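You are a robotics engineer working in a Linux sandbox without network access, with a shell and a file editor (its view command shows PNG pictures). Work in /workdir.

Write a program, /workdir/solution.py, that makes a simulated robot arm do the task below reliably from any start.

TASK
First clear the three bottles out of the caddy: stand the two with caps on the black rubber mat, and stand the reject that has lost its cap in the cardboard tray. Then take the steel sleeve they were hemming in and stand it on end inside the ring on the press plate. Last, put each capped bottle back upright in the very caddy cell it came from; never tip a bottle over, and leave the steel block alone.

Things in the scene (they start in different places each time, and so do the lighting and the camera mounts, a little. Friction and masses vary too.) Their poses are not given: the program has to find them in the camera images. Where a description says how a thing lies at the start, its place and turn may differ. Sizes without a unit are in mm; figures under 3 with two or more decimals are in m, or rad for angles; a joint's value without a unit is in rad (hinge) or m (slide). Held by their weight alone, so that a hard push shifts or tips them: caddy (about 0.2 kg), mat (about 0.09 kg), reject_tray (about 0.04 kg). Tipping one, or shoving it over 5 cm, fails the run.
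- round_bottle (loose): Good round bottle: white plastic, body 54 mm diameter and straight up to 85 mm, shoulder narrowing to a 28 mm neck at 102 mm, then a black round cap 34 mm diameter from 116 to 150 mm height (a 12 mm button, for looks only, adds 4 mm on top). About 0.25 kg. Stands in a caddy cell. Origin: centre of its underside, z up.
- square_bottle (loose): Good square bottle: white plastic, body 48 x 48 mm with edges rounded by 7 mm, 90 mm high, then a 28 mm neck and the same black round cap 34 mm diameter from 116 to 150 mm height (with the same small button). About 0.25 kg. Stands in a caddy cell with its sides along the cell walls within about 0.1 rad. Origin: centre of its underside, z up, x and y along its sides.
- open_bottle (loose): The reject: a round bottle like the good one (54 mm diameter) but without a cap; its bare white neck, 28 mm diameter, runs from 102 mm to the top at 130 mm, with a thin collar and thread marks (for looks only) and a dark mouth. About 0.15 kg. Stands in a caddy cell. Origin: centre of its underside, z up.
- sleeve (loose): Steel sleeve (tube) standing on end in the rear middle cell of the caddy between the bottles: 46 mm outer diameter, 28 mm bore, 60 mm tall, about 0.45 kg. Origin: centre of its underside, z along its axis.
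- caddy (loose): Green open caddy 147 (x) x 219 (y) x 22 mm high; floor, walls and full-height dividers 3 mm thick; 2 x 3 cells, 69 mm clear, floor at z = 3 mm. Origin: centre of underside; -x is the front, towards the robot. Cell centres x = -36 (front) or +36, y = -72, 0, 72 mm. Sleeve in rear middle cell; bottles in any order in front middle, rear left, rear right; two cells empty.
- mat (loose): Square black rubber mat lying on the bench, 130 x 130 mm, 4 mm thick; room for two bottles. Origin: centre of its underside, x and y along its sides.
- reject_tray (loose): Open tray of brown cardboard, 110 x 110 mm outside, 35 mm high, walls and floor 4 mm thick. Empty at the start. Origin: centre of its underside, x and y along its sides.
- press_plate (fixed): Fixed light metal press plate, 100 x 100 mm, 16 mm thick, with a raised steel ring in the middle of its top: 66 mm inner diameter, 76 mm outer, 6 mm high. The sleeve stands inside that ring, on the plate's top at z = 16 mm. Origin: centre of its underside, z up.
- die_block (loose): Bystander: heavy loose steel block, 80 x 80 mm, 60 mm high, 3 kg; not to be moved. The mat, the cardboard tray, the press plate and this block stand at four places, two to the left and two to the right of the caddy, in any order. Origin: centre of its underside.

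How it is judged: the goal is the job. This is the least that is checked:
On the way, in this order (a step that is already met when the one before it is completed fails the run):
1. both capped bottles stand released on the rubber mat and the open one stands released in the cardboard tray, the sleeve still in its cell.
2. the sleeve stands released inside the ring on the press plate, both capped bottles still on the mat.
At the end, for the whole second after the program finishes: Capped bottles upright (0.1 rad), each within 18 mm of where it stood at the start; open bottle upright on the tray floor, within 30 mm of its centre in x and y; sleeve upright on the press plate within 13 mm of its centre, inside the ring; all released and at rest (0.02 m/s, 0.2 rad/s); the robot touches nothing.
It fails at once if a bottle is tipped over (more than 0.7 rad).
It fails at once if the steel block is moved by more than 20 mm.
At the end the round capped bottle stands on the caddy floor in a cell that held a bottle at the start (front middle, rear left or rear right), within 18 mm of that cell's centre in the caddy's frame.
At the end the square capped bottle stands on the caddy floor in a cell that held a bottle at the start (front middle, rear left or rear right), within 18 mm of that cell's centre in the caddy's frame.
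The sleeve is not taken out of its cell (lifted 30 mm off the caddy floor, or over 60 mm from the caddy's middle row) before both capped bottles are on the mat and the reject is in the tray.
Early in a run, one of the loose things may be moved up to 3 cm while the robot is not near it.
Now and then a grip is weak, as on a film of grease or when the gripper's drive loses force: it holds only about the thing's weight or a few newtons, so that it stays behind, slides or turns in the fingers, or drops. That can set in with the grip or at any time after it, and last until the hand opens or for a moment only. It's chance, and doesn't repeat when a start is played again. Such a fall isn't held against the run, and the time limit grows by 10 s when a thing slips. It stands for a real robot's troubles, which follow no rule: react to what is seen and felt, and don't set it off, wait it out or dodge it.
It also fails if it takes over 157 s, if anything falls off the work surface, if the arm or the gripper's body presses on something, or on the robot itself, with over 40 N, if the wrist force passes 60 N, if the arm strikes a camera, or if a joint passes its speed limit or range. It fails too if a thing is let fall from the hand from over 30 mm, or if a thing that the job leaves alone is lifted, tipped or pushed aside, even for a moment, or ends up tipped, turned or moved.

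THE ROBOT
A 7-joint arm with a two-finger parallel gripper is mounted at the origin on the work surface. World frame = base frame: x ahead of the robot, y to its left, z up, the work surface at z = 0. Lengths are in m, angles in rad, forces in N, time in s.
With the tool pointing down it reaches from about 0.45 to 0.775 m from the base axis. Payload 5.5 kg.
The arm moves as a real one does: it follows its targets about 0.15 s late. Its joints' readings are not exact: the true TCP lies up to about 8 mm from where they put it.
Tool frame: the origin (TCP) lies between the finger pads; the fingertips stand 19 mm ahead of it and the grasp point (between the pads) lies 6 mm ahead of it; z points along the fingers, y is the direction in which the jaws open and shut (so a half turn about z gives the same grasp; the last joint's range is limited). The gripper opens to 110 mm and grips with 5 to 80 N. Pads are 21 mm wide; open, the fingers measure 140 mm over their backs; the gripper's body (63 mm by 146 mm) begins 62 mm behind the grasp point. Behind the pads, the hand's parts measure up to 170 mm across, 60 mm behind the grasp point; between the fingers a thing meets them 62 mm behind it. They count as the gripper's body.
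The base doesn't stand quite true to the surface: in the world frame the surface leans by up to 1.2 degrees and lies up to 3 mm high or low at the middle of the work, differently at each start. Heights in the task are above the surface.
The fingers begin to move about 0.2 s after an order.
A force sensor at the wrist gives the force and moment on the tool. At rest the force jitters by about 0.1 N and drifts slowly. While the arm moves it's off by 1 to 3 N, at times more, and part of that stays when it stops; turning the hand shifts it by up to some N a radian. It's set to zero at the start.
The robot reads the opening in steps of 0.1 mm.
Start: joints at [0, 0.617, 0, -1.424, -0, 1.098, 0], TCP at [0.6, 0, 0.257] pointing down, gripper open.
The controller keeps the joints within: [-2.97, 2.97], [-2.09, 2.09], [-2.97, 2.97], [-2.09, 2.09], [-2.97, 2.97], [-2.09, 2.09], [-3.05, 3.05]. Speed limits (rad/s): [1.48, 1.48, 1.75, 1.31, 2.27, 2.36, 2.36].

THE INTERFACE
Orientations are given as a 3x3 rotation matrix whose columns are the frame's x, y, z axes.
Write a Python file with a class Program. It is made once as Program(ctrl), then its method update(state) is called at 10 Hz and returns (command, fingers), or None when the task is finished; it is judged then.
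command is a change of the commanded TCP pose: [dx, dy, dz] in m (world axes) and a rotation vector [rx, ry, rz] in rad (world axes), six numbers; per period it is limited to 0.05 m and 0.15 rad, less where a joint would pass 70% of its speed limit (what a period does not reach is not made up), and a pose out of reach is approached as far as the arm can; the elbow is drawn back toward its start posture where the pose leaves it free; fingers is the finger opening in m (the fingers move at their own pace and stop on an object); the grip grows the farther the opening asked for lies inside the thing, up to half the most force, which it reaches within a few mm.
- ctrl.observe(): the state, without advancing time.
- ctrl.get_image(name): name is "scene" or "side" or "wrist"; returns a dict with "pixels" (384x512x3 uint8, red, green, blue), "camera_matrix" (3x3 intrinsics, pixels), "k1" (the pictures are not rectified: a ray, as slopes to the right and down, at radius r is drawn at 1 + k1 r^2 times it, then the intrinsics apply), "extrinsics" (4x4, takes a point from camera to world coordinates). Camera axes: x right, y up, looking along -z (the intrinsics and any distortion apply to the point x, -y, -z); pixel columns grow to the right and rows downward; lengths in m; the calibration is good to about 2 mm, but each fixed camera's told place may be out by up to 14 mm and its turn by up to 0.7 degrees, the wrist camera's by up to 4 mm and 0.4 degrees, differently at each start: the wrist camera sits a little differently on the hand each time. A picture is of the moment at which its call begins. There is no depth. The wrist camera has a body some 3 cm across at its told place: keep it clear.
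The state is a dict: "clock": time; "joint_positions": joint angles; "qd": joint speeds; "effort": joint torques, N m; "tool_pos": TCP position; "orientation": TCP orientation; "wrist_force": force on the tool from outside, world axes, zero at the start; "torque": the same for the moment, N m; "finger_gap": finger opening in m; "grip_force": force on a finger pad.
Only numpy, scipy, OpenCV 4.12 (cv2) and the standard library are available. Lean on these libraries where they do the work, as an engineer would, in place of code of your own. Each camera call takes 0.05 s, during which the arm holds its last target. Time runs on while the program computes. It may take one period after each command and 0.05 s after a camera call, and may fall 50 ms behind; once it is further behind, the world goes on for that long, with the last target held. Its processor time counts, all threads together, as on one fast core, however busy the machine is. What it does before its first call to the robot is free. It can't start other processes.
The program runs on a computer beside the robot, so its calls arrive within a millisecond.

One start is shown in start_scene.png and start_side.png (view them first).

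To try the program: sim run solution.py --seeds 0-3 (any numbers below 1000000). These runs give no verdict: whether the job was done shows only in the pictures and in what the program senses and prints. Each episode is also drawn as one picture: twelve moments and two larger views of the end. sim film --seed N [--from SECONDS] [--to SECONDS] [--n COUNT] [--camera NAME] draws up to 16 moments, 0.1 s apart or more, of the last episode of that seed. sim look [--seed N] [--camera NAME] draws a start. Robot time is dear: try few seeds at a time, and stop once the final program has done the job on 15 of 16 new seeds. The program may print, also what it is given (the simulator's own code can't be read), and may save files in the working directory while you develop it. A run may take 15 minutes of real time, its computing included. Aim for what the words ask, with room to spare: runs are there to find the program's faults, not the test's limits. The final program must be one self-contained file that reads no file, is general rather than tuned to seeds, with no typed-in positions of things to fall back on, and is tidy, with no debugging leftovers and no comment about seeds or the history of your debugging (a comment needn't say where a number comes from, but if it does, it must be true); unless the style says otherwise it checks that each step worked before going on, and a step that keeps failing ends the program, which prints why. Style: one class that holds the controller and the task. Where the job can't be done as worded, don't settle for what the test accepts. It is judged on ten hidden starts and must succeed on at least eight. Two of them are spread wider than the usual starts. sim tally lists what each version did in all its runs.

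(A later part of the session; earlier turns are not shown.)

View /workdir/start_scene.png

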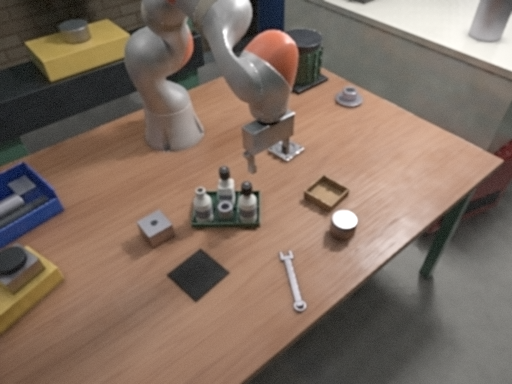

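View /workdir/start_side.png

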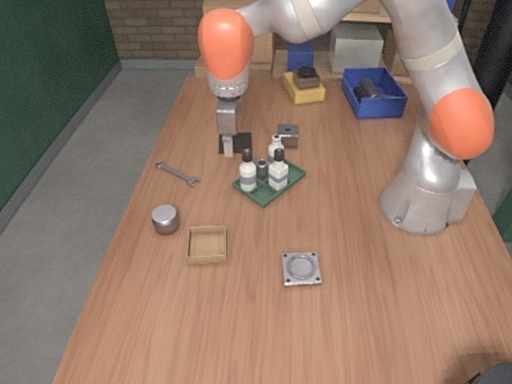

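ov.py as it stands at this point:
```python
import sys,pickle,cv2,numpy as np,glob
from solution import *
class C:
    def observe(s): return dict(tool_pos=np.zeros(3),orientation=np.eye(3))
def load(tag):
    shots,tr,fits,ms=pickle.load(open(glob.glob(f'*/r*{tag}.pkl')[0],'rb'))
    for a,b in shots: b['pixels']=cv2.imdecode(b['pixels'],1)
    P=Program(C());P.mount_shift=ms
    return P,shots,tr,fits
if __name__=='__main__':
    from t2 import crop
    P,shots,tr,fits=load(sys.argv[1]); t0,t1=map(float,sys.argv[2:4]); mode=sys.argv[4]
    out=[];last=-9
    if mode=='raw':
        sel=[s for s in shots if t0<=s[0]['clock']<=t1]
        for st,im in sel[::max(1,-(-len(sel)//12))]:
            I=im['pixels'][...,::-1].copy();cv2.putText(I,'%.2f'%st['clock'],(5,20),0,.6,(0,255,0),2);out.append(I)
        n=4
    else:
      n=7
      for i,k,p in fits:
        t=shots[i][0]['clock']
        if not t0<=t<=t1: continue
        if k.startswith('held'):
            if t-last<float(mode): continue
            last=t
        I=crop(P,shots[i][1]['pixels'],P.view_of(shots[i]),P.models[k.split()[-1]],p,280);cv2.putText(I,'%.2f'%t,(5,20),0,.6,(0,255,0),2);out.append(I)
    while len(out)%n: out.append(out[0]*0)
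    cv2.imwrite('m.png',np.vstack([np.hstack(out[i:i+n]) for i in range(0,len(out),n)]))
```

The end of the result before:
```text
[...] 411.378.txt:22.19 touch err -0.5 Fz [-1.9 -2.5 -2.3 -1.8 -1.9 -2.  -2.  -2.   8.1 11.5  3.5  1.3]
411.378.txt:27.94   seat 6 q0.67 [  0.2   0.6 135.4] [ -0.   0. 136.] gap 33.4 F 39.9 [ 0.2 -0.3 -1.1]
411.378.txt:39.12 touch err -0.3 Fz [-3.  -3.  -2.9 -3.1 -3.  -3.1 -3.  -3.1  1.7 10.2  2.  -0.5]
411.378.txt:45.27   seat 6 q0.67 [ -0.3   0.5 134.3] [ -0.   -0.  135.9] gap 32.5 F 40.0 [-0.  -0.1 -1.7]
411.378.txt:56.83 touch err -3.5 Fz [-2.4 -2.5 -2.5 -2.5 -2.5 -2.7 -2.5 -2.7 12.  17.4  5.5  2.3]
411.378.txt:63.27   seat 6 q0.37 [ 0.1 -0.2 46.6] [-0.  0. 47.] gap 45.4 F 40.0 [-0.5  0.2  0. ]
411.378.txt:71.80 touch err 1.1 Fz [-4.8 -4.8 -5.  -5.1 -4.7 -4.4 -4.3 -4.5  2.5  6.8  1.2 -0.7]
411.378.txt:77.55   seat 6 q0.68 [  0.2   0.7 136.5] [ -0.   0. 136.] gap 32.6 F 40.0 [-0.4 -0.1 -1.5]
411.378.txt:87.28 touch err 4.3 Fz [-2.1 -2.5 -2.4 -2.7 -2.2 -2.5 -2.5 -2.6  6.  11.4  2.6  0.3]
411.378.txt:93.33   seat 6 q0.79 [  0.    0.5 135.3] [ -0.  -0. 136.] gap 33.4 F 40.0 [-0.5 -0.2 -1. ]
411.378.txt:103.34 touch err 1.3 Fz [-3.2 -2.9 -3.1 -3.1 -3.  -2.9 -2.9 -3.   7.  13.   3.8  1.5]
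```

```bash
cd /workdir; cat > t3.py <<'E'
from ov import *
np.set_printoptions(precision=2,suppress=True,linewidth=220)
for f in sorted(glob.glob('*/r*.pkl')):
    try: P,shots,tr,fits=load(f.split('/r')[1][:-4])
    except Exception as e: continue
    low=[(round(s['clock'],1),round(s['grip_force'],1)) for i,(s,p,g) in enumerate(tr) if i>8 and all(t[2]==g for t in tr[i-8:i]) and s['finger_gap']-g>0.007 and g<0.04 and s['grip_force']<35]
    light=[s['grip_force'] for i,(s,p,g) in enumerate(tr) if i>8 and all(t[2]==g for t in tr[i-8:i]) and 0.002<s['finger_gap']-g<0.004]
    print(f,low[:10],np.percentile(light,[0,50,100]) if light else '')
    H={}
    for i,k,p in fits:
        if k=='held sleeve': H.setdefault(i,p)
    if not H: continue
    i0=min(H);v=P.view_of(shots[i0]); seat=(H[i0][:3]-v.tool[:3,3])@v.tool[:3,:3]
    c=P.circle
    def near(m,v): return m[m[:,6:9]@(v.camera[:3,3]-v.tool[:3,3])>0.04]
    for name,mf in dict(base=lambda v:P.models['sleeve'],any=lambda v:np.vstack([c(.023,.06,ANY,32),c(.014,.06,ANY,32)]),
        foot=lambda v:np.vstack([c(.023,.06,ANY,32),c(.014,.06,ANY,32),near(c(.023,0,ANY,64),v)]),footonly=lambda v:near(c(.023,0,ANY,64),v)).items():
        Q=[]
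        for i in H:
            v=P.view_of(shots[i]); o,A=v.tool[:3,3],v.tool[:3,:3]
            Q.append([P.fit([(v,mf(v))],np.r_[o+A@seat-s*UP,0],(.001,.001,.0015,.001))[1] for s in (0,.006,.009,.012,.015,.02,.025)])
        Q=np.array(Q);r=Q[:,0]/Q[:,1:].max(1); print('   ',name,'q',np.percentile(Q[:,0],[0,50]),'ratio',np.percentile(r,[0,50]))
E
python3 t3.py; python3 ov.py 244.362 55 66 raw
```

View /workdir/m.png

```text
data/r1799218239.270.pkl [] [33.11 39.97 40.01]
    base q [0.17 0.26] ratio [1.19 1.73]
    any q [0.2  0.31] ratio [1.39 1.74]
    foot q [0.28 0.44] ratio [1.36 1.46]
    footonly q [0.4  0.72] ratio [0.95 1.05]
data/r1799218243.102.pkl [] [39.72 39.88 39.95]
    base q [0.31 0.35] ratio [2.15 2.83]
    any q [0.31 0.37] ratio [1.72 2.45]
    foot q [0.29 0.35] ratio [1.18 1.85]
    footonly q [0.35 0.57] ratio [1.03 1.17]
data/r1799218244.362.pkl [] [39.98 40.   40.1 ]
    base q [0.22 0.28] ratio [1.57 1.97]
    any q [0.31 0.39] ratio [1.88 2.58]
    foot q [0.23 0.31] ratio [1.51 2.24]
    footonly q [0.21 0.56] ratio [2.01 4.59]
data/r1799218245.233.pkl [] [39.94 40.   40.05]
    base q [0.26 0.37] ratio [2.03 2.92]
    any q [0.28 0.39] ratio [1.55 2.51]
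    foot q [0.27 0.35] ratio [1.6 2.1]
    footonly q [0.29 0.58] ratio [1.09 2.89]
data/r1799218402.204.pkl [] [39.85 39.96 40.  ]
    base q [0.3  0.34] ratio [1.6  2.53]
    any q [0.33 0.42] ratio [2.13 2.48]
    foot q [0.32 0.4 ] ratio [1.46 2.69]
    footonly q [0.44 0.6 ] ratio [1.17 3.44]
data/r1799218411.378.pkl [] [39.93 39.98 40.05]
    base q [0.24 0.31] ratio [1.66 2.51]
    any q [0.3  0.35] ratio [1.54 2.09]
    foot q [0.22 0.23] ratio [1.24 1.72]
    footonly q [0.08 0.47] ratio [0.27 2.58]
old/r1799217981.976.pkl [] 
    base q [0.17 0.31] ratio [1.42 1.91]
    any q [0.31 0.35] ratio [1.36 1.63]
    foot q [0.34 0.43] ratio [1.83 2.49]
    footonly q [0.56 0.76] ratio [1.11 5.04]
old/r1799217982.747.pkl [] 
    base q [0.19 0.29] ratio [1.33 2.46]
    any q [0.21 0.3 ] ratio [1.42 1.83]
    foot q [0.21 0.38] ratio [1.66 2.71]
    footonly q [0.34 0.66] ratio [1.59 8.15]
old/r1799217983.832.pkl [] 
    base q [0.26 0.36] ratio [1.32 2.34]
    any q [0.28 0.4 ] ratio [1.25 2.1 ]
    foot q [0.3  0.38] ratio [1.37 2.38]
    footonly q [0.24 0.52] ratio [1.1  1.47]
```

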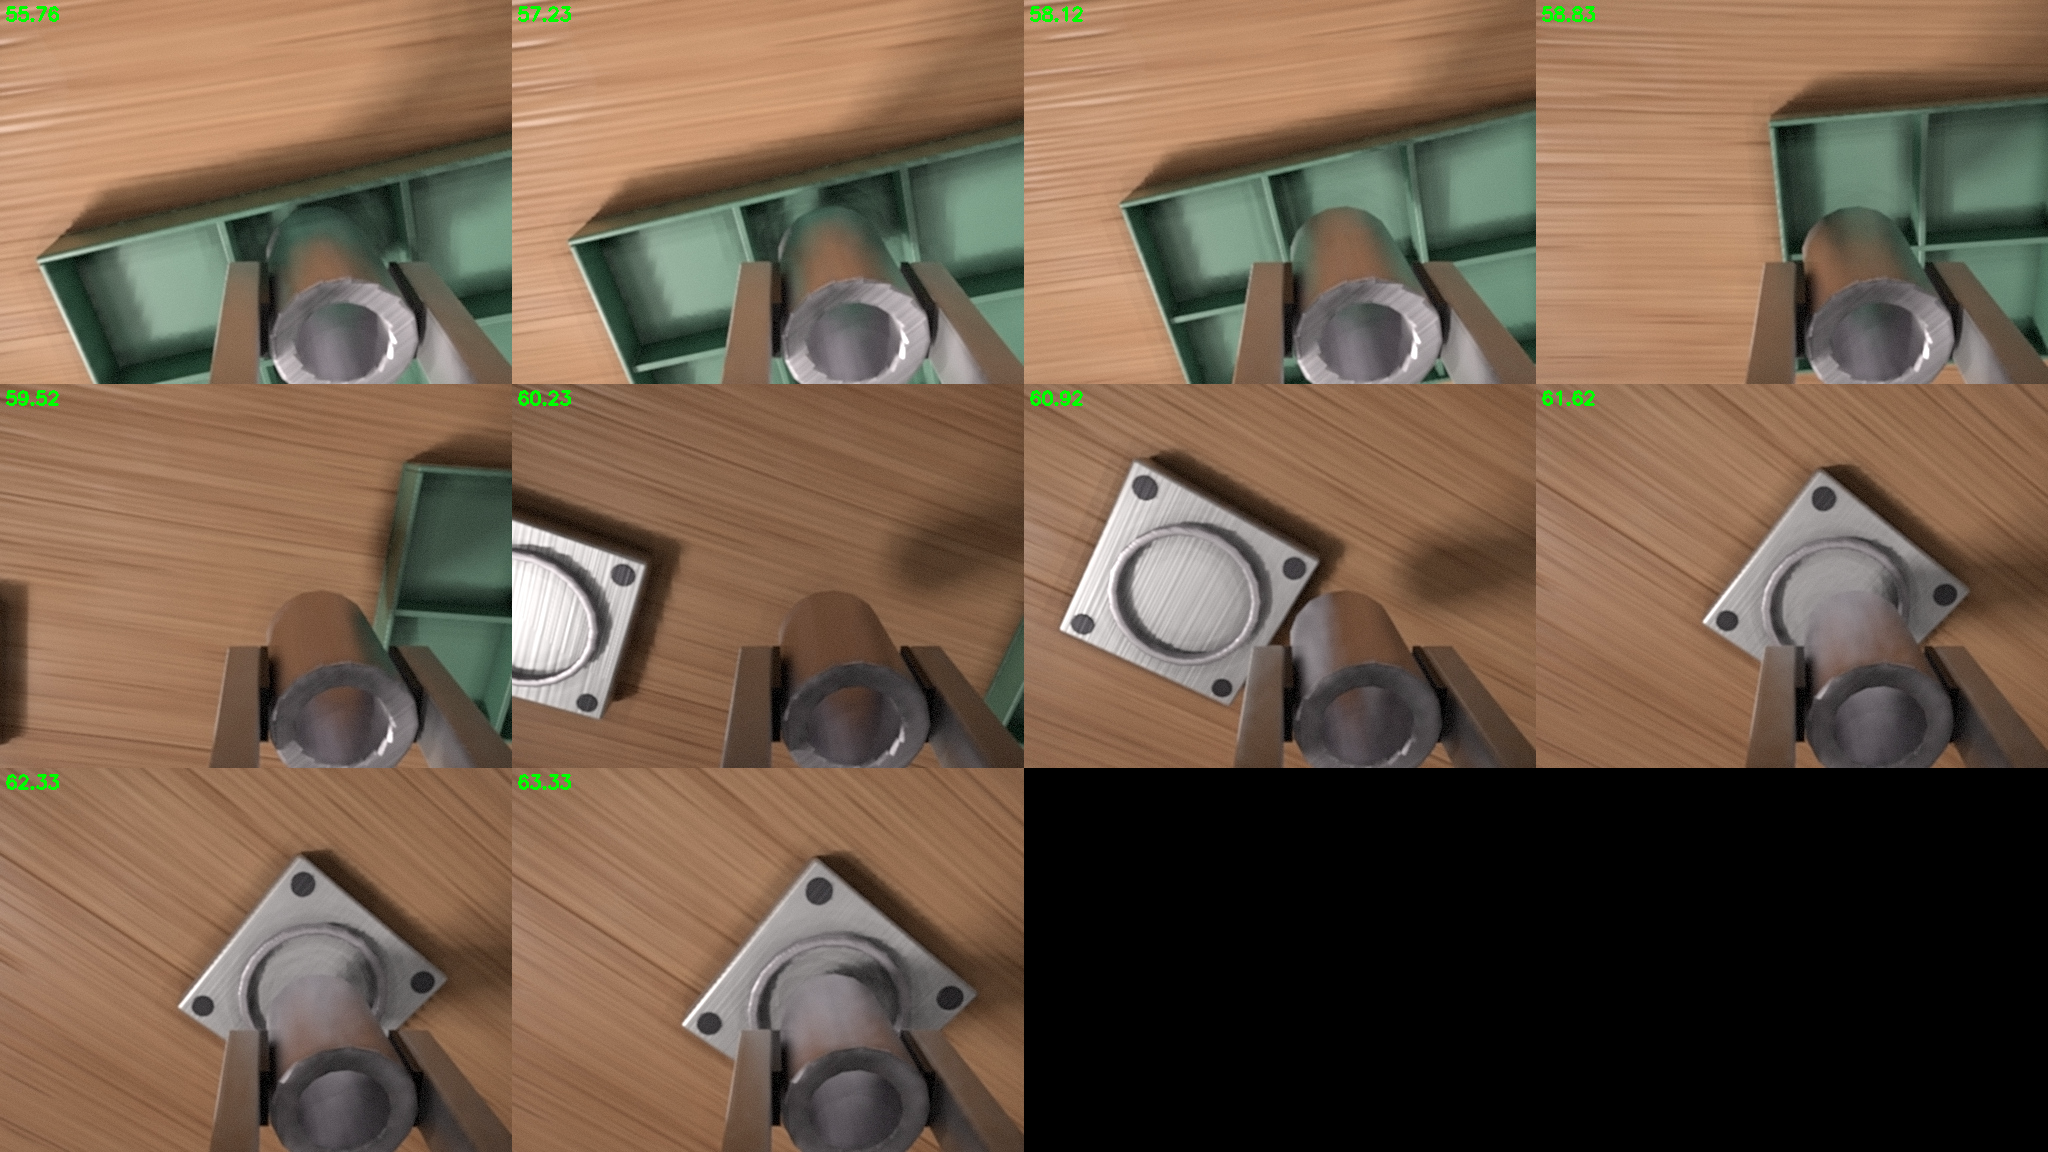

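```bash
cd /workdir; cat solution.py > dev2.py; cat >> dev2.py <<'E'
Base=Program
class Program(Base):
    def job(s):
        yield from s.survey(); b,sl=yield from s.take_stock()
        yield from s.inspect(b[0]); yield from s.pick(b[0])
        g=s.grip_gap
        for q in (2,1.5,1,0.6,0.3,0,-0.3,-0.6,-1,-1.5):
            s.fingers=g-q/1000; o=[]
            for i in range(6):
                yield from s.hold(1); o.append('%.1f/%.1f'%(s.state['grip_force'],s.state['finger_gap']*1000))
            print(q,o,s.state['wrist_force'].round(1),(s.measure_slide(s.look())*1000).round(1))
E
sim run dev2.py --seeds 10
```

```text
seed 10: ran (20.82 s, 0.52 s of it while the program computed)
  peaks (forces smoothed over 0.04 s; joint_speed as a share of its limit): {'wrist_N': 2.62, 'joint_speed': 0.31}
  printed:
    2 ['40.0/32.5', '40.0/32.5', '40.0/32.5', '40.0/32.5', '40.0/32.5', '40.0/32.5'] [-0.2  0.1 -2.2] [-0. -0.  0.]
    1.5 ['40.0/32.5', '40.0/32.5', '40.0/32.5', '40.0/32.5', '40.0/32.5', '40.0/32.5'] [-0.2  0.1 -2.3] [-0.1 -0.  -0.1]
    1 ['40.0/32.5', '40.0/32.5', '40.0/32.5', '40.0/32.5', '40.0/32.5', '40.0/32.5'] [-0.2  0.1 -2.3] [-0.1 -0.  -0.1]
    0.6 ['40.0/32.5', '40.0/32.5', '33.8/32.7', '33.7/32.7', '33.6/32.7', '33.6/32.7'] [-0.2  0.1 -2.3] [-0.1  0.   0. ]
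    0.3 ['33.6/32.7', '33.6/32.7', '27.1/32.8', '27.0/32.8', '26.9/32.8', '26.9/32.8'] [-0.1  0.  -2.4] [-0.1  0.  -0.1]
    0 ['26.9/32.8', '26.9/32.8', '20.8/32.9', '20.6/32.9', '20.6/32.9', '20.6/32.9'] [-0.2  0.1 -2.3] [-0.1 -0.  -0.1]
    -0.3 ['20.6/32.9', '20.6/32.9', '15.0/33.2', '14.9/33.2', '14.9/33.2', '14.9/33.2'] [-0.2  0.1 -2.4] [-0.1  0.  -0.1]
    -0.6 ['14.9/33.2', '14.9/33.2', '10.2/33.3', '10.1/33.3', '10.0/33.3', '10.0/33.3'] [-0.3 -0.  -2.4] [-0. -0. -0.]
    -1 ['10.0/33.3', '10.0/33.3', '4.9/33.6', '4.7/33.6', '4.7/33.6', '4.7/33.6'] [-0.2  0.1 -2.3] [0.  0.  0.1]
    -1.5 ['4.7/33.6', '4.7/33.6', '0.2/34.0', '0.2/34.0', '0.2/34.0', '0.2/34.0'] [-0.4 -0.3 -0.1] [ 0.6  0.  12.8]
seed 10 drawn, picture: /workdir/pics/film_21_10.png
1 run
```

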